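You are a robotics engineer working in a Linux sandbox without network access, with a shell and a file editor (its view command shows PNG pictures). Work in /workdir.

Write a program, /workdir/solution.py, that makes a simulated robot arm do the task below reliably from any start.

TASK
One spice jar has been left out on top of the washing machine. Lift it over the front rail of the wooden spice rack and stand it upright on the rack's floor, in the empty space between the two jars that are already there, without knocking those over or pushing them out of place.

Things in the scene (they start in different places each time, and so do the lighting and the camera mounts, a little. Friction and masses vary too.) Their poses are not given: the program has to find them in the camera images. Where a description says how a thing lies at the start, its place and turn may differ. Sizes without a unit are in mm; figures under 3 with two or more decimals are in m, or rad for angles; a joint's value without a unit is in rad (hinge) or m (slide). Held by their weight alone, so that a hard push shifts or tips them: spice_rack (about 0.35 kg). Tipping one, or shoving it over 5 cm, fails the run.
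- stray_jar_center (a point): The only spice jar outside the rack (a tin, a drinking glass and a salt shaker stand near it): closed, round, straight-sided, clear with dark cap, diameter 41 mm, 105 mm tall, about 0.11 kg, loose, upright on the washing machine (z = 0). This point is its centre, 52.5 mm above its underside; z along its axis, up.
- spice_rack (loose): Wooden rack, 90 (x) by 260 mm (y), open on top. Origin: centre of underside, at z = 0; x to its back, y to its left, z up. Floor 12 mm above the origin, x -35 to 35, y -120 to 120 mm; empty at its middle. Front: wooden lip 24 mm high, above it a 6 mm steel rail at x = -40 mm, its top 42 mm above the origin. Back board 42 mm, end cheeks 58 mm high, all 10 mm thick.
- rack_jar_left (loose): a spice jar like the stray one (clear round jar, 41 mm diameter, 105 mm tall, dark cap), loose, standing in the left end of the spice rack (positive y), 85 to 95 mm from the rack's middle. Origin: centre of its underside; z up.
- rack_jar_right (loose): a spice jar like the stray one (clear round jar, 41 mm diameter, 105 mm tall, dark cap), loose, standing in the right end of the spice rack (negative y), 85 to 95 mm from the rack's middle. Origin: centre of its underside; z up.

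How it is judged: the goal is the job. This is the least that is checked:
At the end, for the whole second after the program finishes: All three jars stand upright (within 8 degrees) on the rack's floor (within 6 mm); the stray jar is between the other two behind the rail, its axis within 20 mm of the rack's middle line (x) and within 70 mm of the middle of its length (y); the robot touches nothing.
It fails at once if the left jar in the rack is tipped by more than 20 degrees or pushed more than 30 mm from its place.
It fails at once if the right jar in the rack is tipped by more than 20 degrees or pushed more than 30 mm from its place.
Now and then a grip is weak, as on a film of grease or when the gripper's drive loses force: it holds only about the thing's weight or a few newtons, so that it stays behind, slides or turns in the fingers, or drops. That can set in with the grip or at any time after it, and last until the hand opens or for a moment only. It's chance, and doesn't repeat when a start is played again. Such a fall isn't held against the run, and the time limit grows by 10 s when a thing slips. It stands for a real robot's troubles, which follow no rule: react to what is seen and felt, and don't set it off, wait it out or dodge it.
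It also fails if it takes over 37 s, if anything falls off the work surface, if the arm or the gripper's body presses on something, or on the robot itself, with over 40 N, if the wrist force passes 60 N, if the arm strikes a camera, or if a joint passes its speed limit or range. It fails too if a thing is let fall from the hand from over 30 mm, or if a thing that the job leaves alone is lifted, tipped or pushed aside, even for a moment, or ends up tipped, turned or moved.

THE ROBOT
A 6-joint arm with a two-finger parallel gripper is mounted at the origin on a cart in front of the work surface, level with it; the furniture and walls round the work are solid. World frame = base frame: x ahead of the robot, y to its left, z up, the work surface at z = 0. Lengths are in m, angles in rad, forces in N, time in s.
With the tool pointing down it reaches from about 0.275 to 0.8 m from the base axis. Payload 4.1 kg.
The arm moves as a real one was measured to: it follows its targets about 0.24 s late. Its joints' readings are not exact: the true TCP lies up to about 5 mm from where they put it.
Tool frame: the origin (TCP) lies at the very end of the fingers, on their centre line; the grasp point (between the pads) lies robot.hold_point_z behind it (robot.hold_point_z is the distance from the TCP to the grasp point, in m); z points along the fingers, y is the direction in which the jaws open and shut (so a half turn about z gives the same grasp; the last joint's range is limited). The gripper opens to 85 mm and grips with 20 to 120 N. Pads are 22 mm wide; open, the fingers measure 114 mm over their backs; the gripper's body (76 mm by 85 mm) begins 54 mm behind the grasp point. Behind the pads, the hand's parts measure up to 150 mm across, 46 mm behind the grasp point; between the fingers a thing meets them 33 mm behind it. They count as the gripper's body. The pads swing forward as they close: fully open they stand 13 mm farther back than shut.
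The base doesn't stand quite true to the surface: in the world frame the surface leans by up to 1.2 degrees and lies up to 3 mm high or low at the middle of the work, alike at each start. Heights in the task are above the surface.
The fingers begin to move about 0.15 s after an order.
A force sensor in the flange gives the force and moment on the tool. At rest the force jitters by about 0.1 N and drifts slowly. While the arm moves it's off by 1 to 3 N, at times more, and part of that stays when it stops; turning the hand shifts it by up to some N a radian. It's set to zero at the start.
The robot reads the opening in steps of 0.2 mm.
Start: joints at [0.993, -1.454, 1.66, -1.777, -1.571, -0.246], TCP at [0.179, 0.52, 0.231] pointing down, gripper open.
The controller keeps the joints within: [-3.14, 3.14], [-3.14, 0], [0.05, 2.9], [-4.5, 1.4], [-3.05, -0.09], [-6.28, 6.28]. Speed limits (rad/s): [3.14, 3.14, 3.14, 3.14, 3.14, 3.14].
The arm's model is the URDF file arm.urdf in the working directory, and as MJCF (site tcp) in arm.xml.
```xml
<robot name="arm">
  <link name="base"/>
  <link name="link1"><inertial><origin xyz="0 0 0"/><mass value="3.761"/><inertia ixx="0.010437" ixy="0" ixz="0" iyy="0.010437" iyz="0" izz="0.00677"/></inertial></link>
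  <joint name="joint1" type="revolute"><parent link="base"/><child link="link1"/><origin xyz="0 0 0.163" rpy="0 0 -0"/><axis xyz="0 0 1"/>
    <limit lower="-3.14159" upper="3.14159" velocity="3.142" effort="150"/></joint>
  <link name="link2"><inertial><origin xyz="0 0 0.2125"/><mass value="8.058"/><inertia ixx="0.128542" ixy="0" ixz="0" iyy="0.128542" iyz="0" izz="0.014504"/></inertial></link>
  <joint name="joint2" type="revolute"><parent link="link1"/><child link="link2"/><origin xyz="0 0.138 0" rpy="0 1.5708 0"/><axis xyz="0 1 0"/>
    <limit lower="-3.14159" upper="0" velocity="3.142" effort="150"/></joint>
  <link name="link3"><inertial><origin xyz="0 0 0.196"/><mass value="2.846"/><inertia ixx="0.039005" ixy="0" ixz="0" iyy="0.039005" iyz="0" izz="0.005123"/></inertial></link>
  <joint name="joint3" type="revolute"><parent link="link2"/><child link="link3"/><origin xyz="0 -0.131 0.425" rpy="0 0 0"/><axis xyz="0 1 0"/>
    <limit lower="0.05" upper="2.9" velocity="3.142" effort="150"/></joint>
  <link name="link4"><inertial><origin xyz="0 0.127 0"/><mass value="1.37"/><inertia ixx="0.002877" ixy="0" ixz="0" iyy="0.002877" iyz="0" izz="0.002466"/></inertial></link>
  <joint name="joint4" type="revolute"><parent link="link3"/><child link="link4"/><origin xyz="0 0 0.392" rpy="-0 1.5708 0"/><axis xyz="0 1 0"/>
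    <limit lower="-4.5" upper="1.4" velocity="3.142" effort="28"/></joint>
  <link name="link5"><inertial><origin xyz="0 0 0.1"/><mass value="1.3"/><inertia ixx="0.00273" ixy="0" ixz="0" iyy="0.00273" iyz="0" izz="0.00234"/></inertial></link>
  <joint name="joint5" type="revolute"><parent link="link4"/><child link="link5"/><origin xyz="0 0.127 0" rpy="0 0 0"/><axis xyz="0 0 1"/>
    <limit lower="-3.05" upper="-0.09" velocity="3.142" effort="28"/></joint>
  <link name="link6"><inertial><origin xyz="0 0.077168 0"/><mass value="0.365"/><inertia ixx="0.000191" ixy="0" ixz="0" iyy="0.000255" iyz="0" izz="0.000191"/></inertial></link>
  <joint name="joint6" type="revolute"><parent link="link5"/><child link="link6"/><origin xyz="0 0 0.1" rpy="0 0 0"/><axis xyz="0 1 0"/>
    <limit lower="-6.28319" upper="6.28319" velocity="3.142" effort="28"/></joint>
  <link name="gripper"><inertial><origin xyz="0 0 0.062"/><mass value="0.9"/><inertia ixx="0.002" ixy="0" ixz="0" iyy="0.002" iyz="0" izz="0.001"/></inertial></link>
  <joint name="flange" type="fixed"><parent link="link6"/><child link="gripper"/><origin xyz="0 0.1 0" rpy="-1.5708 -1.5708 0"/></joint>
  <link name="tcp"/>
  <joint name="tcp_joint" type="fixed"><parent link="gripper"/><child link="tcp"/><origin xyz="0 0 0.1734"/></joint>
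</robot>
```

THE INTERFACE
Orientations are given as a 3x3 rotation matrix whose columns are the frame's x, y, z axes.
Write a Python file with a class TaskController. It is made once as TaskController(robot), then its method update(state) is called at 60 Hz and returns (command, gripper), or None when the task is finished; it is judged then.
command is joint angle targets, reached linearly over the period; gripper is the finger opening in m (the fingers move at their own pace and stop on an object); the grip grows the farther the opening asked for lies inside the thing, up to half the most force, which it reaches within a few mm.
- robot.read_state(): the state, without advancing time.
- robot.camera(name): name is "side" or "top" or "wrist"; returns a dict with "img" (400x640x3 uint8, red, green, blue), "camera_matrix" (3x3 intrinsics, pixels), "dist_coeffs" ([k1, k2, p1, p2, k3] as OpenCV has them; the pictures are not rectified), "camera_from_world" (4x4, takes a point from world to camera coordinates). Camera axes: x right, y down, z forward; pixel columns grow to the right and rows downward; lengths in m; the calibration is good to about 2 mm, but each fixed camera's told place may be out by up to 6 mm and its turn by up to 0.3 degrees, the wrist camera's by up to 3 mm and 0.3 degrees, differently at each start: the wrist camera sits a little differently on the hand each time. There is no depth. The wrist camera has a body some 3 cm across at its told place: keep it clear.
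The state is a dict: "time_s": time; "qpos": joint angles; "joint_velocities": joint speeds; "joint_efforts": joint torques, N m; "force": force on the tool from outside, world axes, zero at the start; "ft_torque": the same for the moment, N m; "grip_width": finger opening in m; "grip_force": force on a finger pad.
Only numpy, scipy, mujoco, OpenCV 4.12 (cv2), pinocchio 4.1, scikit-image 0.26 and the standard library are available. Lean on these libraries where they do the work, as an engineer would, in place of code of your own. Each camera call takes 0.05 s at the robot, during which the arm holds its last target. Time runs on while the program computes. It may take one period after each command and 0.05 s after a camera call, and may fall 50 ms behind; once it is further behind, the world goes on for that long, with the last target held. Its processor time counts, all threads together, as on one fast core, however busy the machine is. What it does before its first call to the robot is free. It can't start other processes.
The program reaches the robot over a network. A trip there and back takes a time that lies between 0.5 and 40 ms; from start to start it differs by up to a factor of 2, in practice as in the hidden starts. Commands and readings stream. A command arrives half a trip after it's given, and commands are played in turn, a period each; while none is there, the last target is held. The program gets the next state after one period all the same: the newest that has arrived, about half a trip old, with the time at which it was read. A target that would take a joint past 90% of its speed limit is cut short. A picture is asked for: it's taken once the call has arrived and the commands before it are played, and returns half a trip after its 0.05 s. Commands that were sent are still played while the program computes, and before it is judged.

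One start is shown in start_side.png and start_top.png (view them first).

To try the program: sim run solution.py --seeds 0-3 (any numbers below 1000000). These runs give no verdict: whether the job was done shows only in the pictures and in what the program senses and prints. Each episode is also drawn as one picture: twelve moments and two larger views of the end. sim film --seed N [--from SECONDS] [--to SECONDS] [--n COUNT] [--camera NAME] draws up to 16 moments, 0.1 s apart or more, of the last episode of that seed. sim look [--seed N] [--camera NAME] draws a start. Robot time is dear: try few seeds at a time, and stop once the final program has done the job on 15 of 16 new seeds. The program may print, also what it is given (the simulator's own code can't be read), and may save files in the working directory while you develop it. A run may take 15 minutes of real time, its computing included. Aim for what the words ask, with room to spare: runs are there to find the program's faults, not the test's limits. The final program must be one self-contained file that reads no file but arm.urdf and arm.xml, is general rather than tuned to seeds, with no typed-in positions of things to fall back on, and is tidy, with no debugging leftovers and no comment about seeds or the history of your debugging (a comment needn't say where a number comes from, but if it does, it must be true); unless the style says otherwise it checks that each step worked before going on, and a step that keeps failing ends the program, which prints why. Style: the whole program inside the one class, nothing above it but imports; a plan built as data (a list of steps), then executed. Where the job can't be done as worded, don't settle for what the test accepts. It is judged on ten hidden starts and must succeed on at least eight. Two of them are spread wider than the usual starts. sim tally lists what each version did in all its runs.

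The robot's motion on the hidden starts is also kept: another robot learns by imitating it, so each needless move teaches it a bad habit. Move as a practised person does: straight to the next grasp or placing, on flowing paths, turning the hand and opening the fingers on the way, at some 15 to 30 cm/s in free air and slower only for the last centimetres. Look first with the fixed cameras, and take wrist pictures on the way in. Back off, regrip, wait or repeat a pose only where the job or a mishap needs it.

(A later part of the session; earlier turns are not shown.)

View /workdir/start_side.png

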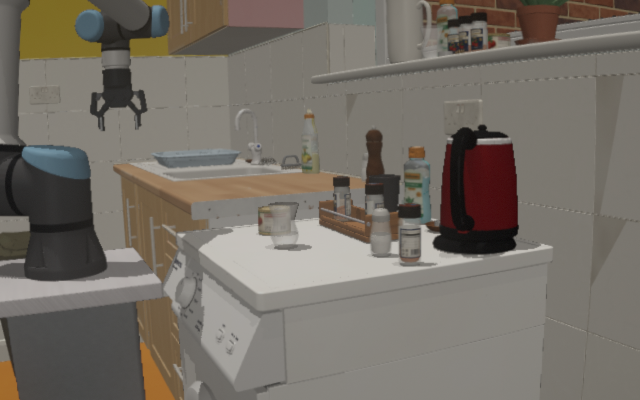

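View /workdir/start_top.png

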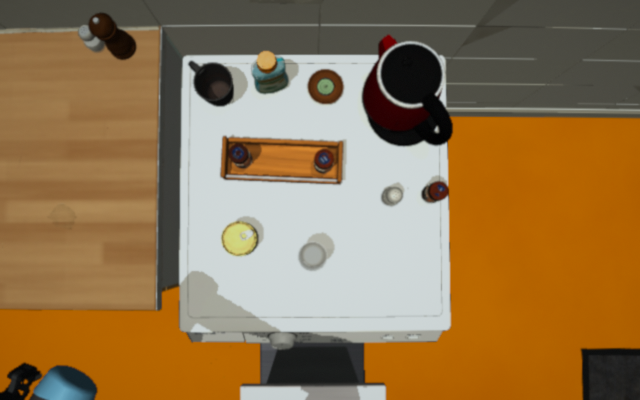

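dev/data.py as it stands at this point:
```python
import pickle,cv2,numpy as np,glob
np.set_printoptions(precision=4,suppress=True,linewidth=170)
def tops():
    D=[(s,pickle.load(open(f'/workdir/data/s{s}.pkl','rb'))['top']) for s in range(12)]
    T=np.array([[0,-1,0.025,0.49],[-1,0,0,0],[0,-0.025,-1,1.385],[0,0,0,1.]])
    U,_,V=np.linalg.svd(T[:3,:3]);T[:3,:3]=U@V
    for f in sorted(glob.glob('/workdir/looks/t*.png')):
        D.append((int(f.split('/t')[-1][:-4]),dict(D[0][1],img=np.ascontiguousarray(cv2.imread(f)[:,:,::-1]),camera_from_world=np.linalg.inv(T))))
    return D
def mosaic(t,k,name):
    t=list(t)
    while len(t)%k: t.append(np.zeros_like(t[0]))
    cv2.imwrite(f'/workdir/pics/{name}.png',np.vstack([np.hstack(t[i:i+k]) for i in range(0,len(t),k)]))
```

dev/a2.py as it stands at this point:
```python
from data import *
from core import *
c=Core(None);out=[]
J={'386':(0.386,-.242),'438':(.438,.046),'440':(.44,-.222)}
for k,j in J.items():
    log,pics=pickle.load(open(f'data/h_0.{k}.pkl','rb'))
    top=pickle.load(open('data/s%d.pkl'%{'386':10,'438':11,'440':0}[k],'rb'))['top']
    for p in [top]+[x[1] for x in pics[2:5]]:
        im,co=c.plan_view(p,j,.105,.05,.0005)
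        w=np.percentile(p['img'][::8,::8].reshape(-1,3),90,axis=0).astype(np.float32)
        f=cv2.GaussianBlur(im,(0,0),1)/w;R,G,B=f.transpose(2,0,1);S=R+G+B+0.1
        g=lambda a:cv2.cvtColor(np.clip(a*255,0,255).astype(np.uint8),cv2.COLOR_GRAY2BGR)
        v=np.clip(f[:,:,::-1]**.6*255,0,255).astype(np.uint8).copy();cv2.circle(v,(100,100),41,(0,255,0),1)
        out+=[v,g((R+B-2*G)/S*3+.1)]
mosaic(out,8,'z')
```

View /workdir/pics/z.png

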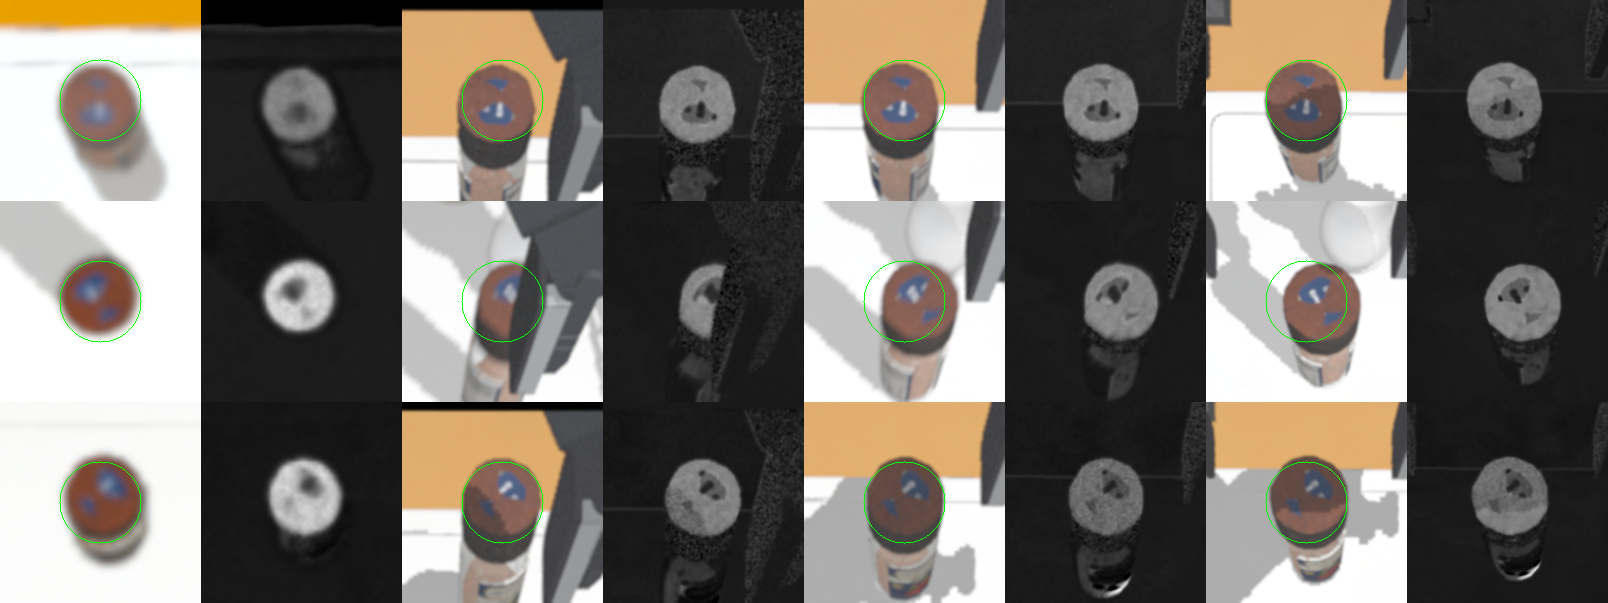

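```bash
cd /workdir; cat > solution.py <<'E'
import cv2
import mujoco
import numpy as np
from scipy import ndimage, optimize
from scipy.spatial.transform import Rotation, Slerp
from skimage.feature import peak_local_max


class TaskController:
    """Stands the stray spice jar between the two jars in the rack.

    The plan is a list of steps. Each step is a generator that yields one command per
    period, checks its own outcome and raises Mishap if it did not work. Hand positions
    are those of the grasp point.
    """

    class Mishap(Exception):
        """A step did not work."""

    DT = 1 / 60
    UP = np.array([0.0, 0.0, 1.0])

    JAR_R, JAR_H, CAP_R = 0.0205, 0.105, 0.0187
    RACK_X, RACK_Y = 0.045, 0.130       # half sizes
    FLOOR_H, RAIL_H, CHEEK_H = 0.012, 0.042, 0.058

    GRASP_H = 0.085                     # grasp point above the jar's underside
    OPEN, RELEASE, SHUT = 0.068, 0.058, 0.034
    SPEED, ACCEL, TURN_RATE = 0.28, 0.8, 1.6
    CREEP = 0.02                        # speed while feeling for the floor
    LEAD = 0.13                         # look-ahead that offsets the arm's first-order lag, s
    MAX_TRIES = 3

    def __init__(self, robot):
        cv2.setNumThreads(1)
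        self.robot = robot
        self.model = mujoco.MjModel.from_xml_path("arm.xml")
        self.data = mujoco.MjData(self.model)
        self.tip = robot.hold_point_z
        self.state = None
        self.run = self.execute()

    def update(self, state):
        if self.state is None:
            self.q = self.command = np.array(state["qpos"])
            self.width = state["grip_width"]
        self.state = state
        return next(self.run, None)

    # ---------------------------------------------------------------- the plan

    def pick_and_place_plan(self):
        return [self.reach, self.grip, self.carry, self.release, self.withdraw]

    def execute(self):
        plan, failures = [self.survey], {}
        while plan:
            step = plan.pop(0)
            try:
                plan = ((yield from step()) or []) + plan
            except self.Mishap as why:
                name = step.__name__
                failures[name] = failures.get(name, 0) + 1
                print(f"{self.state['time_s']:.1f} s, {name}: {why}")
                if failures[name] >= self.MAX_TRIES:
                    print(f"Giving up: '{name}' failed {failures[name]} times.")
                    return
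                plan = [self.survey] if step == self.survey else [self.find_again]
        print("Done: the jar stands in the rack.")

    # ---------------------------------------------------------------- steps

    def survey(self):
        yield from self.wait(self.DT)
        self.read_scene(self.robot.camera("top"))
        return self.pick_and_place_plan()

    def reach(self):
        here, rot = self.fk(self.q)
        goal = self.jar + self.GRASP_H * self.UP
        above = goal + 0.125 * self.UP
        run_in = min(0.12, 0.6 * np.linalg.norm(above - here))
        path = self.curve([here, above, goal], [(run_in, 0.07)])
        self.width = self.OPEN
        seen = False
        for _ in self.glide(path, rot, self.facing(self.grasp_yaw(rot)), turn=(0.0, 0.8)):
            hand = self.fk(self.state["qpos"])[0]
            if not seen and np.linalg.norm((hand - goal)[:2]) < 0.03:
                cap = self.locate_cap(self.robot.camera("wrist"), self.jar + self.JAR_H * self.UP, 0.03)
                if cap is not None:
                    seen = True
                    self.nudge = cap - self.JAR_H * self.UP - self.jar
                    self.move_map(self.nudge)
                elif hand[2] < goal[2] + 0.09:
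                    raise self.Mishap("the wrist camera does not see the jar")
            yield self.output()

    def grip(self):
        self.width = self.SHUT
        for _ in range(int(1.2 / self.DT)):
            yield from self.wait(self.DT)
            if self.state["grip_force"] > 15:
                break
        if not self.holding():
            raise self.Mishap("the fingers did not close on the jar")

    def carry(self):
        here, rot = self.fk(self.q)
        path, turn = self.carry_path(here, rot)
        goal = path[-1].copy()
        seen = False
        for _ in self.glide(path, rot, self.facing(self.rack_yaw), turn=turn):
            hand = self.fk(self.state["qpos"])[0]
            if not self.holding():
                raise self.Mishap("the jar slipped out of the fingers")
            if not seen and np.linalg.norm((hand - goal)[:2]) < 0.025:
                seen = True
                self.robot.camera("wrist")
            yield self.output()
        yield from self.wait(0.2)
        here, rot = self.fk(self.q)
        rest = self.state["force"][2]
        for k in range(int(0.022 / self.CREEP / self.DT)):
            if self.state["force"][2] - rest > 2.5:
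                self.aim(self.fk(self.state["qpos"])[0], rot, lead=0)
                break
            self.aim(here - k * self.CREEP * self.DT * self.UP, rot)
            yield self.output()

    def release(self):
        self.width = self.RELEASE
        for _ in range(int(1.0 / self.DT)):
            yield from self.wait(self.DT)
            if self.state["grip_width"] > 2 * self.JAR_R + 0.006:
                return
        raise self.Mishap("the fingers did not open")

    def withdraw(self):
        here, rot = self.fk(self.q)
        for _ in self.glide(self.curve([here, here + 0.08 * self.UP]), rot, rot):
            yield self.output()
        self.robot.camera("wrist")

    def find_again(self):
        yield from self.wait(0.8)
        self.robot.camera("wrist")
        self.robot.camera("top")
        self.robot.camera("side")

    def holding(self):
        return abs(self.state["grip_width"] - 2 * self.JAR_R) < 0.005

    # ---------------------------------------------------------------- choosing ways

    def move_map(self, offset):
        self.jar = self.jar + offset
        self.slot = self.slot + offset
        self.rack = self.rack + offset
        self.neighbours = self.neighbours + offset
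        self.obstacles[:, :3] += offset

    def hand_shape(self, width, with_jar):
        """Upright cylinders round the hand: tool x, tool y, underside's height, radius."""
        half = width / 2
        parts = [(0, 0, 0.054, 0.055), (0.082, 0.012, 0.10, 0.022)]
        for side in (-1, 1):
            parts += [(0, side * (half + 0.004), -self.tip, 0.012),
                      (0, side * (half + 0.012), 0.015, 0.018),
                      (0, side * 0.057, 0.040, 0.018)]
        if with_jar:
            parts.append((0, 0, -self.GRASP_H, self.JAR_R))
        return np.array(parts)

    def gaps(self, points, yaws, shape):
        """Sideways and vertical gaps, indexed by pose, part of the hand and obstacle."""
        turn = np.exp(1j * np.asarray(yaws))[:, None]
        xy = (points[:, 0] + 1j * points[:, 1])[:, None] + turn * (shape[:, 1] + 1j * shape[:, 0])
        x, y, top, radius = self.obstacles.T
        side = np.abs(xy[..., None] - (x + 1j * y)) - shape[:, 3, None] - radius
        return side, (points[:, 2, None] + shape[:, 2])[..., None] - top

    def grasp_yaw(self, rot):
        """The jaw direction that needs least turning while leaving room round the fingers."""
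        yaws = self.rack_yaw + np.radians(np.arange(-90, 91, 5))
        points = np.tile(self.jar + self.GRASP_H * self.UP, (len(yaws), 1))
        side, over = self.gaps(points, yaws, self.hand_shape(self.OPEN, False))
        room = np.where(over > 0.012, 1, side).min(axis=(1, 2))
        turning = np.abs(yaws - self.yaw_of(rot)) + np.abs(yaws - self.rack_yaw)
        return yaws[np.argmax(np.minimum(room, 0.022) - 0.002 * turning)]

    def carry_path(self, start, rot):
        """The shortest arch that takes the jar clear of everything to just above its place."""
        end = self.slot + (self.GRASP_H + 0.010) * self.UP
        across = np.cross(self.UP, end - start)
        across /= np.linalg.norm(across)
        span = np.linalg.norm((end - start)[:2])
        shape = self.hand_shape(2 * self.JAR_R, True)
        options = []
        for lift in (0.085, 0.11, 0.14, 0.16):
            level = self.slot[2] - self.FLOOR_H + self.GRASP_H + lift
            a, b = np.r_[start[:2], level], np.r_[end[:2], level]
            for bow in (0, 0.04, -0.04, 0.08, -0.08, 0.12, -0.12):
                mid = (a + b) / 2 + bow * across
                leg = np.linalg.norm(mid - a)
                r = min(0.05, leg / 2)
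                path = self.curve([start, a, mid, b, end], [(0.05, r), (leg - r, leg - r), (r, 0.03)])
                options.append((len(path), path))
        best = None
        for _, path in sorted(options, key=lambda o: o[0]):
            turn = (0.05 / (len(path) * 0.002), 1 - 0.05 / (len(path) * 0.002))
            u = np.linspace(0, 1, 40)
            yaws = self.yaw_of(rot) + (self.rack_yaw - self.yaw_of(rot)) * self.ease(u, *turn)
            side, over = self.gaps(self.along(path, u), yaws, shape)
            need = np.minimum(0.02, np.minimum(side[0], side[-1]) - 0.003)
            short = np.minimum(need - side, 0.025 - over).max()
            if best is None or short < best[0]:
                best = short, path, turn
            if short <= 0:
                break
        return best[1:]

    # ---------------------------------------------------------------- seeing

    def read_scene(self, pic):
        """Finds the rack, the three jars and what stands round them in a top picture."""
        eye = np.linalg.inv(pic["camera_from_world"])[:3, 3]
        self.rack, self.rack_yaw = self.locate_rack(pic, eye)
        axes = Rotation.from_euler("z", self.rack_yaw).as_matrix()
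        inside, outside = [], []
        for guess in self.cap_guesses(pic, np.r_[eye[:2], self.JAR_H], 0.36, 0.002, 10):
            local = (guess - self.rack) @ axes
            in_rack = abs(local[0]) < self.RACK_X and abs(local[1]) < self.RACK_Y
            guess[2] += self.FLOOR_H * in_rack
            fit = self.fit_cap(pic, guess)
            if fit is not None and abs(fit[1] / self.CAP_R - 1) < 0.2:
                (inside if in_rack else outside).append(fit[0] - self.JAR_H * self.UP)
        if len(inside) < 2 or not outside:
            raise self.Mishap(f"found {len(inside)} jars in the rack and {len(outside)} outside it")
        self.jar = outside[0]
        self.neighbours = np.array(sorted(inside[:2], key=lambda p: -p @ axes[:, 1]))
        middle = (self.neighbours.mean(axis=0) - self.rack) @ axes[:, 1]
        self.slot = self.rack + axes @ [0, middle, self.FLOOR_H]

        things = [(*p[:2], p[2] + self.JAR_H, self.JAR_R) for p in self.neighbours]
        for side in (-1, 1):
            boards = [(side * (self.RACK_X - 0.005), y, self.RAIL_H) for y in np.linspace(-0.12, 0.12, 21)]
            boards += [(x, side * (self.RACK_Y - 0.005), self.CHEEK_H) for x in np.linspace(-0.04, 0.04, 7)]
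            things += [(*(self.rack + axes @ p), 0.005) for p in boards]
        for thing in self.round_things(pic, eye) + self.bulky_things(pic, eye):
            local = (np.r_[thing[:2], 0] - self.rack) @ axes
            in_rack = abs(local[0]) < self.RACK_X + 0.01 and abs(local[1]) < self.RACK_Y + 0.01
            if not in_rack and np.linalg.norm(thing[:2] - self.jar[:2]) > 0.045:
                things.append(thing)
        self.obstacles = np.array(things)

    def plan_view(self, pic, centre, half, res, yaw=0.0):
        """The picture redrawn on the level plane through centre, white-balanced.

        Columns run along x and rows along y, both turned by yaw. Also returns a function
        from (column, row) to world points. Pixels outside the picture are black.
        """
        n = round(half / res)
        c, s = res * np.cos(yaw), res * np.sin(yaw)
        plane = np.array([[c, -s, centre[0] - n * (c - s)], [s, c, centre[1] - n * (s + c)],
                          [0, 0, centre[2]], [0, 0, 1]])
        maps = cv2.initUndistortRectifyMap(
            pic["camera_matrix"], pic["dist_coeffs"], np.linalg.inv(pic["camera_from_world"][:3] @ plane),
            np.eye(3), (2 * n + 1, 2 * n + 1), cv2.CV_32FC1)
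        pixels = pic["img"][::8, ::8].reshape(-1, 3)
        dullest = pixels.min(axis=1)
        white = pixels[dullest >= np.percentile(dullest, 88)].mean(axis=0)
        view = cv2.remap(pic["img"], *maps, cv2.INTER_LINEAR) / white
        return view.astype(np.float32), lambda col, row: plane[:3] @ [col, row, 1]

    @staticmethod
    def purple(view):
        """High on the red and blue of a cap's top, low on wood, shadows and the rest."""
        r, g, b = cv2.split(view)
        return (r + b - 2 * g) / (r + g + b + 0.1)

    @staticmethod
    def warm(view):
        r, g, b = cv2.split(view)
        return (r - b) / (r + g + b + 0.1)

    def locate_rack(self, pic, eye):
        res = 0.004
        view, world = self.plan_view(pic, np.r_[eye[:2], self.RAIL_H], 0.44, res)
        wood = ((self.warm(view) > 0.12) & (self.purple(view) > -0.04)).astype(np.float32)
        inner = np.array([round(2 * self.RACK_X / res), round(2 * self.RACK_Y / res)]) | 1
        middle, best = (len(wood) - 1) / 2, (0, None, None)
        for degrees in range(-50, 51, 2):
            spin = cv2.getRotationMatrix2D((middle, middle), degrees, 1)
            turned = cv2.warpAffine(wood, spin, wood.shape)
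            on, near = (cv2.boxFilter(turned, -1, size.tolist(), normalize=False) for size in (inner, inner + 8))
            score = on / inner.prod() - (near - on) / ((inner + 8).prod() - inner.prod())
            _, peak, _, at = cv2.minMaxLoc(score)
            if peak > best[0]:
                best = peak, world(*cv2.invertAffineTransform(spin) @ [*at, 1]), np.radians(degrees)
        peak, centre, yaw = best
        if peak < 0.55:
            raise self.Mishap("the rack is not to be seen")

        # The back board's outer edge and the rail both lie at the view's height.
        res, n = 0.001, 150
        for _ in range(2):
            warm = self.warm(self.plan_view(pic, centre, n * res, res, yaw)[0])
            found = []
            for rows in (slice(n - 105, n), slice(n, n + 105)):
                profile = np.median(warm[rows], axis=0)
                back = 35 + np.argmin(np.gradient(profile)[n + 35:n + 56])
                rail = -50 + np.argmin((profile - ndimage.gaussian_filter1d(profile, 3))[n - 50:n - 32])
                found.append((back * res - self.RACK_X, rail * res + 0.040))
            self.dbg = found
            right, left = np.array(found)[:, 0]
            slope = np.gradient(np.median(warm[:, n - 30:n + 30], axis=1))
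            ends = np.argmax(slope[5:35]) + 5 + np.argmin(slope[-35:-5]) + len(slope) - 35
            centre = centre + Rotation.from_euler("z", yaw).apply([(left + right) / 2, (ends / 2 - n) * res, 0])
            yaw -= (left - right) / 0.105
        return centre * [1, 1, 0], yaw

    def cap_guesses(self, pic, centre, half, res, count):
        """Cap-sized purple discs near centre, the clearest first."""
        view, world = self.plan_view(pic, centre, half, res)
        n = round(1.5 * self.CAP_R / res)
        radius = np.hypot(*np.mgrid[-n:n + 1, -n:n + 1]) * res / self.CAP_R
        disc, halo = radius < 0.95, (radius > 1.1) & (radius < 1.5)
        kernel = (disc / disc.sum() - halo / halo.sum()).astype(np.float32)
        score = cv2.filter2D(np.maximum(self.purple(view), 0), -1, kernel)
        peaks = peak_local_max(score, min_distance=round(self.CAP_R / res), threshold_abs=0.015,
                               num_peaks=count, exclude_border=False)
        return [world(col, row) for row, col in peaks]

    def fit_cap(self, pic, guess):
        """Centre and radius of the cap's outline in the plane of guess, or None."""
        res, n, rays = 0.0005, 60, 48
        view, _ = self.plan_view(pic, guess, n * res, res)
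        polar = [cv2.warpPolar(a, (n, rays), (n, n), n, cv2.INTER_LINEAR)
                 for a in (self.purple(cv2.GaussianBlur(view, (0, 0), 1.2)), view.max(axis=2))]
        drop = -ndimage.gaussian_filter1d(polar[0], 1.5, axis=1, order=1)[:, 24:52]
        edge = 24 + drop.argmax(axis=1)
        usable = polar[1][np.arange(rays), edge + 5] > 0
        angle = np.arange(rays) * 2 * np.pi / rays
        points = (res * edge * np.exp(1j * angle))[usable]
        if len(points) < rays / 2:
            return None
        miss = lambda x: np.abs(points - x[0] - 1j * x[1]) - x[2]
        fit = optimize.least_squares(miss, [0, 0, res * np.median(edge)], loss="cauchy", f_scale=0.0006,
                                     x_scale=0.001, xtol=1e-3, max_nfev=15)
        self.dbg2 = np.mean(np.abs(fit.fun) < 0.0015)
        if np.mean(np.abs(fit.fun) < 0.0015) < 0.6:
            return None
        return guess + [*fit.x[:2], 0], fit.x[2]

    def locate_cap(self, pic, expected, reach):
        """Centre of a cap's top near expected; its apparent size gives its height."""
        eye = np.linalg.inv(pic["camera_from_world"])[:3, 3]
        for guess in self.cap_guesses(pic, expected, reach + self.CAP_R, 0.001, 2):
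            fit = self.fit_cap(pic, guess)
            if fit is not None:
                return eye + (fit[0] - eye) * self.CAP_R / fit[1]
        return None

    def round_things(self, pic, eye):
        """Things with a closed round outline, which a shadow lacks, as obstacles."""
        res, radii, pad, rays = 0.002, np.arange(7, 19), 20, 32
        view, world = self.plan_view(pic, np.r_[eye[:2], 0.075], 0.32, res)
        tone = cv2.GaussianBlur(np.log(view.mean(axis=2) + 0.1), (0, 0), 0.6)
        gx, gy = cv2.Scharr(tone, -1, 1, 0) / 32, cv2.Scharr(tone, -1, 0, 1) / 32
        size, n = np.hypot(gx, gy) + 0.006, len(tone)
        votes = np.zeros((len(radii), n, n), np.float32)
        for angle in np.arange(rays) * 2 * np.pi / rays:
            c, s = float(np.cos(angle)), float(np.sin(angle))
            radial = np.abs(gx * c + gy * s) - 2 * np.abs(gy * c - gx * s)
            radial = np.pad(np.clip(1.5 * radial / size, 0, 1) / rays, pad)
            for vote, r in zip(votes, radii):
                row, col = pad + round(r * s), pad + round(r * c)
                vote += radial[row:row + n, col:col + n]
        things = []
        for row, col in peak_local_max(votes.max(axis=0), min_distance=10, threshold_abs=0.64):
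            if np.ptp(tone[row - 6:row + 7, col - 6:col + 7]) > 0.02:
                radius = max(0.028, res * radii[votes[:, row, col].argmax()] + 0.003)
                things.append((*world(col, row)[:2], 0.095, radius))
        return things

    def bulky_things(self, pic, eye):
        """Outlines of big dark things on the white top, as tall obstacles."""
        res = 0.004
        view, world = self.plan_view(pic, np.r_[eye[:2], 0.12], 0.36, res)
        top = np.zeros(view.shape[:2], np.uint8)
        white = ndimage.binary_opening(view.min(axis=2) > 0.6, iterations=3)
        cv2.fillConvexPoly(top, cv2.convexHull(cv2.findNonZero(white.astype(np.uint8))), 1)
        dark = (view[..., 1] < 0.36) & (top > 0)
        dark = cv2.morphologyEx(dark.astype(np.uint8), cv2.MORPH_OPEN, np.ones((3, 3), np.uint8))
        things = []
        for outline in cv2.findContours(dark, cv2.RETR_EXTERNAL, cv2.CHAIN_APPROX_NONE)[0]:
            if min(cv2.minAreaRect(outline)[1]) * res > 0.12:
                things += [(*world(*p)[:2], 0.25, 0.008) for p in outline[::4, 0]]
        return things

    # ---------------------------------------------------------------- moving

    def fk(self, q):
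        self.data.qpos[:] = q
        mujoco.mj_kinematics(self.model, self.data)
        rot = self.data.site_xmat[0].reshape(3, 3).copy()
        return self.data.site_xpos[0] - self.tip * rot[:, 2], rot

    def ik(self, pos, rot, q):
        jac = np.zeros((6, 6))
        for _ in range(20):
            p, r = self.fk(q)
            error = np.r_[pos - p, Rotation.from_matrix(rot @ r.T).as_rotvec()]
            if np.abs(error).max() < 1e-5:
                break
            mujoco.mj_comPos(self.model, self.data)
            mujoco.mj_jac(self.model, self.data, jac[:3], jac[3:], p, self.model.site_bodyid[0])
            q = q + np.linalg.solve(jac.T @ jac + 1e-5 * np.eye(6), jac.T @ error)
        return q

    @staticmethod
    def facing(yaw):
        """The hand pointing down, its jaws along the direction yaw."""
        c, s = np.cos(yaw), np.sin(yaw)
        return np.array([[-s, c, 0], [c, s, 0], [0, 0, -1]])

    @staticmethod
    def yaw_of(rot):
        return np.arctan2(rot[1, 1], rot[0, 1])

    @staticmethod
    def ease(u, start=0.0, stop=1.0):
        t = np.clip((u - start) / (stop - start), 0, 1)
        return t * t * (3 - 2 * t)

    @staticmethod
    def along(path, u):
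        return np.column_stack([np.interp(u, np.linspace(0, 1, len(path)), c) for c in path.T])

    def curve(self, corners, blends=()):
        """Points 2 mm apart along a polyline whose corners are rounded over (before, after)."""
        t = np.linspace(0, 1, 32)[:, None]
        pieces = [corners[0]]
        for a, b, c, (before, after) in zip(corners, corners[1:], corners[2:], blends):
            p = b + (a - b) * min(1, before / (np.linalg.norm(a - b) + 1e-9))
            q = b + (c - b) * min(1, after / (np.linalg.norm(c - b) + 1e-9))
            pieces.append((1 - t) ** 2 * p + 2 * t * (1 - t) * b + t ** 2 * q)
        points = np.vstack(pieces + [corners[-1]])
        s = np.r_[0, np.cumsum(np.linalg.norm(np.diff(points, axis=0), axis=1))]
        even = np.linspace(0, s[-1], int(s[-1] / 0.002) + 3)
        return np.column_stack([np.interp(even, s, c) for c in points.T])

    def glide(self, path, rot0, rot1, turn=(0.0, 1.0)):
        """Aims the hand along path, one period per iteration, turning over the stretch turn.

        Setting self.nudge on the way shifts the rest of the path smoothly.
        """
        u = np.linspace(0, 1, len(path))
        ds = np.linalg.norm(path[1] - path[0]) + 1e-9
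        spin = Slerp([0, 1], Rotation.from_matrix([rot0, rot1]))
        angle = Rotation.from_matrix(rot1 @ rot0.T).magnitude()
        bend = np.linalg.norm(np.gradient(np.gradient(path, axis=0), axis=0), axis=1) / ds ** 2
        twist = angle * np.gradient(self.ease(u, *turn)) / ds
        v2 = np.minimum(self.ACCEL / (bend + 1e-6), np.minimum(self.SPEED, self.TURN_RATE / (twist + 1e-6)) ** 2)
        v2[[0, -1]] = 0
        gain = 2 * self.ACCEL * ds * np.arange(len(path))
        v2 = np.minimum.accumulate(v2 - gain) + gain
        v = np.sqrt(np.maximum(np.minimum.accumulate((v2 + gain)[::-1])[::-1] - gain, 0))
        t = np.r_[0, np.cumsum(2 * ds / (v[1:] + v[:-1]))]
        share = np.interp(np.arange(-3 * self.DT, t[-1] + 4 * self.DT, self.DT), t, u)
        share = ndimage.uniform_filter1d(share, 7, mode="nearest")
        self.nudge, eased, shift = np.zeros(3), np.zeros(3), np.zeros(3)
        for pos, rot in zip(self.along(path, share), spin(self.ease(share, *turn)).as_matrix()):
            eased += 0.2 * (self.nudge - eased)
            shift += 0.2 * (eased - shift)
            self.aim(pos + shift, rot)
            yield

    def aim(self, pos, rot, lead=LEAD):
        q = self.ik(pos, rot, self.q)
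        self.q, self.command = q, q + lead * (q - self.q) / self.DT

    def output(self):
        return self.command, self.width

    def wait(self, seconds):
        self.command = self.q
        for _ in range(round(seconds / self.DT)):
            yield self.output()
E
cat > dev/t_top.py <<'E'
import sys;sys.path.insert(0,'/workdir')
from data import *
from solution import *
import time
class R: hold_point_z=.0187
c=TaskController(R());out=[]
for s,pic in tops():
    t=time.time()
    try: c.read_scene(pic)
    except c.Mishap as e: print(s,'FAIL',e);continue
    t1=time.time()-t
    y=c.grasp_yaw(c.facing(-.33));t=time.time()
    path,turn=c.carry_path(c.jar+[0,0,c.GRASP_H],c.facing(y))[:2];t2=time.time()-t
    ax=Rotation.from_euler('z',c.rack_yaw).as_matrix()
    print(s,'%.3f %.3f'%(t1,t2),c.jar[:2].round(3),c.rack[:2].round(3),'%.0f'%np.degrees(c.rack_yaw),((c.neighbours-c.rack)@ax)[:,:2].ravel().round(4)*1000,'yaw %.0f'%np.degrees(y),'h %.3f'%(path[:,2].max()-c.GRASP_H),np.ravel(getattr(c,'dbg',0))*1000)
    v,w=c.plan_view(pic,[.55,0,.08],.32,.002);v=np.clip(v[:,:,::-1]*220,0,255).astype(np.uint8).copy()
    px=lambda p:(int(round((p[0]-.23)/.002)),int(round((p[1]+.32)/.002)))
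    for o in c.obstacles: cv2.circle(v,px(o),int(o[3]/.002),(255,0,0) if o[2]<.2 else (0,255,0),1)
    for p in path[::3]: cv2.circle(v,px(p),1,(0,0,255) if path[:,2].max()>.2 else (0,160,0),-1)
    d=np.array([np.cos(y),np.sin(y),0])*.048;cv2.line(v,px(c.jar-d),px(c.jar+d),(255,0,255),2)
    cv2.putText(v,str(s),(45,15),0,.5,(0,0,0),1);out.append(v[:,40:260])
for k in range(0,len(out),36): mosaic(out[k:k+36],9,f'm{k//36}')
E
python3 dev/t_top.py
cat > dev/a3.py <<'E'
import sys;sys.path.insert(0,'/workdir')
from data import *
from solution import *
import time
class R: hold_point_z=.0187
c=TaskController(R())
J={'386':(0.386,-.242),'438':(.438,.046),'440':(.44,-.222)}
for k,j in J.items():
    log,pics=pickle.load(open(f'data/h_0.{k}.pkl','rb'))
    for p in [x[1] for x in pics[2:6]]:
        t=time.time();print(k,c.locate_cap(p,np.r_[j,.105],.03),c.dbg2,time.time()-t)
E
python3 dev/a3.py
```

View /workdir/pics/m0.png

```text
0 0.126 0.006 [ 0.442 -0.225] [0.611 0.022] -11 [  9.3  93.3   2.9 -86.2] yaw -16 h 0.140 [0. 4. 0. 5.]
1 0.101 0.003 [0.499 0.159] [0.636 0.125] 10 [ -0.8  86.9   4.5 -96.9] yaw -15 h 0.085 [0. 4. 0. 4.]
2 0.091 0.003 [0.563 0.169] [0.658 0.053] -9 [  4.3  91.    5.5 -54.2] yaw -14 h 0.085 [0. 3. 0. 3.]
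3 0.097 0.003 [0.509 0.029] [0.671 0.1  ] 2 [ -3.6  87.6  13.  -80. ] yaw -18 h 0.085 [0. 4. 0. 3.]
4 0.095 0.003 [0.572 0.14 ] [0.658 0.034] -10 [  0.8  86.5   6.6 -63.5] yaw -40 h 0.085 [0. 3. 0. 3.]
5 0.098 0.003 [ 0.385 -0.216] [0.611 0.017] -5 [ -4.9  87.3  -0.4 -88.7] yaw -15 h 0.085 [0. 4. 1. 5.]
6 0.096 0.003 [0.519 0.069] [0.651 0.142] -3 [  7.7  70.    5.5 -95.6] yaw 22 h 0.085 [0. 3. 0. 3.]
7 0.096 0.004 [ 0.491 -0.092] [0.549 0.121] -6 [  0.1  91.1   8.2 -56.3] yaw -16 h 0.085 [0. 5. 0. 5.]
8 0.096 0.005 [0.429 0.021] [0.565 0.148] 7 [  8.5  87.6   9.6 -73.7] yaw -18 h 0.140 [0. 4. 0. 4.]
9 0.092 0.003 [0.522 0.064] [0.629 0.025] 7 [  6.8  93.2  -0.6 -60.8] yaw -18 h 0.085 [0. 3. 0. 4.]
10 FAIL found 1 jars in the rack and 1 outside it
11 0.092 0.005 [0.437 0.043] [ 0.569 -0.047] -11 [  9.4  60.8  10.5 -88. ] yaw -16 h 0.140 [0. 5. 0. 4.]
100 0.093 0.006 [ 0.48  -0.121] [0.539 0.099] -11 [  8.1  83.3   4.6 -87.1] yaw -61 h 0.160 [0. 5. 0. 4.]
101 0.092 0.003 [0.398 0.12 ] [ 0.572 -0.039] 1 [  8.4  74.1  11.  -86. ] yaw -14 h 0.085 [0. 6. 1. 6.]
102 0.085 0.003 [0.539 0.039] [ 0.641 -0.011] -3 [  5.7  90.7  10.9 -89.9] yaw -18 h 0.085 [0. 4. 0. 3.]
103 0.092 0.006 [0.446 0.059] [ 0.563 -0.027] 8 [  2.2  39.1   7.6 -86.9] yaw -17 h 0.140 [0. 6. 0. 5.]
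104 0.096 0.003 [ 0.506 -0.037] [0.622 0.101] -8 [  5.4  60.1   5.7 -86.8] yaw -23 h 0.085 [0. 3. 0. 3.]
105 0.091 0.003 [ 0.497 -0.153] [0.676 0.037] 2 [  2.4  85.1   4.7 -91.2] yaw -18 h 0.085 [0. 4. 0. 3.]
106 0.093 0.006 [ 0.522 -0.07 ] [0.58  0.136] -2 [ 13.6  85.    3.3 -96.7] yaw -7 h 0.140 [0. 4. 0. 4.]
107 0.094 0.003 [ 0.389 -0.148] [0.614 0.041] 7 [  5.9  84.9   9.6 -75.9] yaw -18 h 0.085 [0. 5. 0. 6.]
108 0.093 0.003 [0.544 0.067] [0.661 0.047] -5 [ -0.   86.9   2.6 -88.1] yaw -15 h 0.085 [0. 3. 0. 4.]
109 0.095 0.003 [0.387 0.113] [0.632 0.058] -5 [  7.2  86.1   6.7 -65.5] yaw -15 h 0.085 [0. 4. 0. 4.]
110 0.093 0.003 [ 0.513 -0.201] [0.597 0.081] -2 [  0.8  91.6  -0.8 -91.5] yaw -67 h 0.085 [0. 5. 0. 4.]
111 0.096 0.003 [0.485 0.037] [0.642 0.007] 5 [  8.6  52.9  -0.9 -92.5] yaw -15 h 0.085 [0. 3. 0. 2.]
112 0.093 0.006 [ 0.499 -0.23 ] [0.575 0.058] -10 [ 10.7  64.5   1.5 -86.4] yaw -25 h 0.160 [0. 4. 0. 5.]
113 0.096 0.003 [ 0.581 -0.105] [0.677 0.042] 1 [  1.   91.7  -4.7 -88.2] yaw -19 h 0.085 [0. 5. 0. 4.]
114 0.091 0.003 [ 0.452 -0.006] [ 0.572 -0.085] 4 [  5.1  92.3   7.1 -77.5] yaw 9 h 0.085 [0. 4. 0. 4.]
115 0.092 0.003 [0.405 0.   ] [0.639 0.117] 7 [ -4.1  85.2  10.4 -77.5] yaw -18 h 0.085 [0. 4. 0. 3.]
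116 0.093 0.003 [0.452 0.11 ] [0.655 0.139] 9 [  4.5  89.7  -0.4 -92.4] yaw -16 h 0.085 [0. 2. 0. 3.]
117 0.095 0.006 [ 0.346 -0.265] [0.551 0.091] -5 [  2.2  86.5  -1.3 -87.6] yaw -15 h 0.140 [0. 6. 0. 5.]
118 0.098 0.006 [ 0.533 -0.158] [0.584 0.143] -7 [  3.7  82.8   2.8 -86.8] yaw -72 h 0.160 [1. 6. 0. 5.]
119 0.095 0.003 [0.513 0.1  ] [0.63  0.143] -7 [  6.9  58.8   5.3 -86.1] yaw -47 h 0.085 [0. 5. 0. 5.]
120 0.095 0.003 [ 0.376 -0.217] [ 0.577 -0.037] 4 [  2.5  67.4  10.2 -88.7] yaw -16 h 0.085 [0. 5. 0. 5.]
121 FAIL found 1 jars in the rack and 1 outside it
122 FAIL found 1 jars in the rack and 2 outside it
123 0.086 0.006 [ 0.525 -0.125] [0.585 0.088] -8 [ -1.1  91.2   9.1 -88. ] yaw 17 h 0.140 [0. 4. 0. 4.]
124 0.091 0.005 [ 0.427 -0.114] [0.642 0.095] 7 [  8.5  93.3   7.6 -59.7] yaw -18 h 0.140 [0. 5. 0. 6.]
125 FAIL found 1 jars in the rack and 1 outside it
126 0.092 0.003 [0.469 0.105] [0.665 0.158] 11 [  2.3  53.8   2.9 -97.3] yaw -19 h 0.085 [0. 3. 0. 3.]
127 0.092 0.003 [0.528 0.047] [0.652 0.007] 9 [  3.8  61.1  -0.7 -93.7] yaw -16 h 0.085 [0. 3. 0. 4.]
128 0.095 0.004 [ 0.575 -0.226] [0.654 0.105] -2 [ -6.6  89.1   5.9 -77.1] yaw -17 h 0.085 [-1.  3.  0.  2.]
129 0.095 0.003 [0.4   0.072] [0.521 0.143] 7 [  7.1  72.5  12.  -59.8] yaw -18 h 0.085 [0. 4. 0. 4.]
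130 0.093 0.003 [ 0.547 -0.005] [0.649 0.047] -1 [  8.9  64.3   7.7 -62.1] yaw -31 h 0.085 [0. 3. 0. 4.]
131 0.094 0.006 [ 0.435 -0.181] [ 0.575 -0.02 ] -9 [  2.8  77.7   6.7 -84. ] yaw -14 h 0.140 [0. 5. 0. 6.]
132 0.095 0.004 [ 0.446 -0.248] [0.593 0.122] 7 [  7.6  56.6  10.2 -93.6] yaw -18 h 0.085 [0. 4. 0. 4.]
133 FAIL found 1 jars in the rack and 1 outside it
134 0.093 0.003 [ 0.399 -0.01 ] [0.537 0.085] 7 [ -0.5  93.3   7.  -83.4] yaw -18 h 0.085 [0. 3. 0. 3.]
135 0.087 0.003 [ 0.434 -0.082] [0.543 0.065] 10 [  6.6  50.9  10.2 -88.5] yaw -15 h 0.085 [0. 5. 0. 5.]
136 0.093 0.006 [ 0.437 -0.049] [0.609 0.104] -5 [  8.5  87.6  -1.9 -85.9] yaw -15 h 0.140 [0. 5. 0. 5.]
137 0.095 0.003 [0.468 0.053] [0.62  0.119] 4 [  2.4  88.7  -4.7 -91.6] yaw -16 h 0.085 [0. 3. 0. 2.]
138 FAIL found 1 jars in the rack and 1 outside it
139 0.097 0.006 [ 0.469 -0.236] [0.538 0.099] -11 [  8.1  84.8  10.4 -40.3] yaw -16 h 0.160 [0. 4. 0. 4.]
140 0.095 0.003 [0.466 0.168] [0.599 0.115] -7 [  4.2  87.6  10.9 -68.7] yaw -17 h 0.085 [-1.  3.  0.  3.]
141 0.096 0.006 [ 0.42  -0.071] [0.535 0.164] -7 [  5.1  55.1   5.8 -66.9] yaw -17 h 0.160 [0. 4. 0. 4.]
142 0.095 0.007 [ 0.396 -0.224] [0.502 0.151] 10 [  9.7  28.    0.9 -93.2] yaw -15 h 0.160 [1. 4. 0. 3.]
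143 0.095 0.003 [0.401 0.135] [0.606 0.105] 4 [ 12.3  92.5   1.7 -92.2] yaw -16 h 0.085 [0. 5. 0. 6.]
144 0.097 0.006 [ 0.401 -0.096] [0.632 0.075] -9 [  5.7  82.7   7.8 -62.8] yaw -19 h 0.140 [0. 4. 0. 4.]
145 0.095 0.006 [0.459 0.141] [ 0.53  -0.064] -8 [  9.9  78.6   0.4 -84.5] yaw -18 h 0.140 [-1.  4.  0.  5.]
146 0.098 0.003 [0.423 0.111] [ 0.584 -0.02 ] -2 [  8.2  74.9   7.4 -86.7] yaw -17 h 0.085 [-1.  3.  0.  5.]
147 0.095 0.003 [0.488 0.095] [0.607 0.08 ] 2 [  8.2  84.6   3.1 -97.1] yaw -18 h 0.085 [0. 5. 0. 4.]
148 0.096 0.003 [0.579 0.106] [0.678 0.07 ] 4 [  3.7  93.4   6.1 -86.4] yaw -16 h 0.085 [0. 4. 0. 4.]
149 0.092 0.004 [ 0.512 -0.11 ] [0.556 0.111] 4 [  6.2  64.6   6.6 -90.3] yaw -21 h 0.085 [0. 4. 0. 5.]
150 0.092 0.003 [0.535 0.095] [0.647 0.091] -3 [ 11.4  90.8   9.9 -77. ] yaw -18 h 0.085 [0. 4. 0. 4.]
151 FAIL found 1 jars in the rack and 1 outside it
152 0.094 0.003 [0.438 0.057] [0.577 0.022] 0 [  3.   92.5   0.4 -38.5] yaw -15 h 0.085 [0. 3. 0. 3.]
153 0.096 0.003 [ 0.471 -0.083] [0.607 0.067] 8 [ 10.8  63.1  10.8 -94.5] yaw -17 h 0.085 [1. 5. 0. 4.]
154 0.096 0.005 [ 0.523 -0.048] [0.625 0.103] -7 [ 12.2  82.8  10.3 -94.3] yaw -17 h 0.110 [0. 4. 0. 5.]
155 0.100 0.003 [ 0.43  -0.094] [0.676 0.089] 1 [  6.9  41.7   5.1 -89.7] yaw -14 h 0.085 [0. 3. 0. 3.]
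156 0.097 0.003 [ 0.409 -0.072] [ 0.54  -0.038] -10 [  2.3  91.7   0.8 -93. ] yaw -15 h 0.085 [0. 5. 0. 6.]
157 0.100 0.006 [ 0.444 -0.185] [0.585 0.043] -7 [  8.2  38.3  10.8 -89.6] yaw -17 h 0.160 [0. 5. 0. 4.]
158 FAIL found 1 jars in the rack and 1 outside it
159 0.097 0.003 [0.466 0.126] [0.594 0.009] -3 [  6.2  67.1   0.8 -58.9] yaw -18 h 0.085 [0. 4. 0. 4.]
386 [ 0.3827 -0.2361  0.1095] 1.0 0.006835222244262695
386 [ 0.3837 -0.2385  0.1088] 1.0 0.0046193599700927734
386 [ 0.3846 -0.2407  0.1072] 1.0 0.0060596466064453125
386 None 1.0 0.001752614974975586
438 [0.4465 0.0286 0.0804] 0.625 0.006124258041381836
438 [0.4455 0.0475 0.1071] 1.0 0.004358053207397461
438 [0.4459 0.0483 0.1084] 1.0 0.004422187805175781
438 [0.4496 0.0484 0.1069] 0.8958333333333334 0.004311561584472656
440 [ 0.4396 -0.2208  0.1092] 1.0 0.0056591033935546875
440 [ 0.4406 -0.2231  0.1077] 1.0 0.004594087600708008
440 [ 0.4416 -0.2231  0.109 ] 1.0 0.004455089569091797
440 None 1.0 0.0017006397247314453
```

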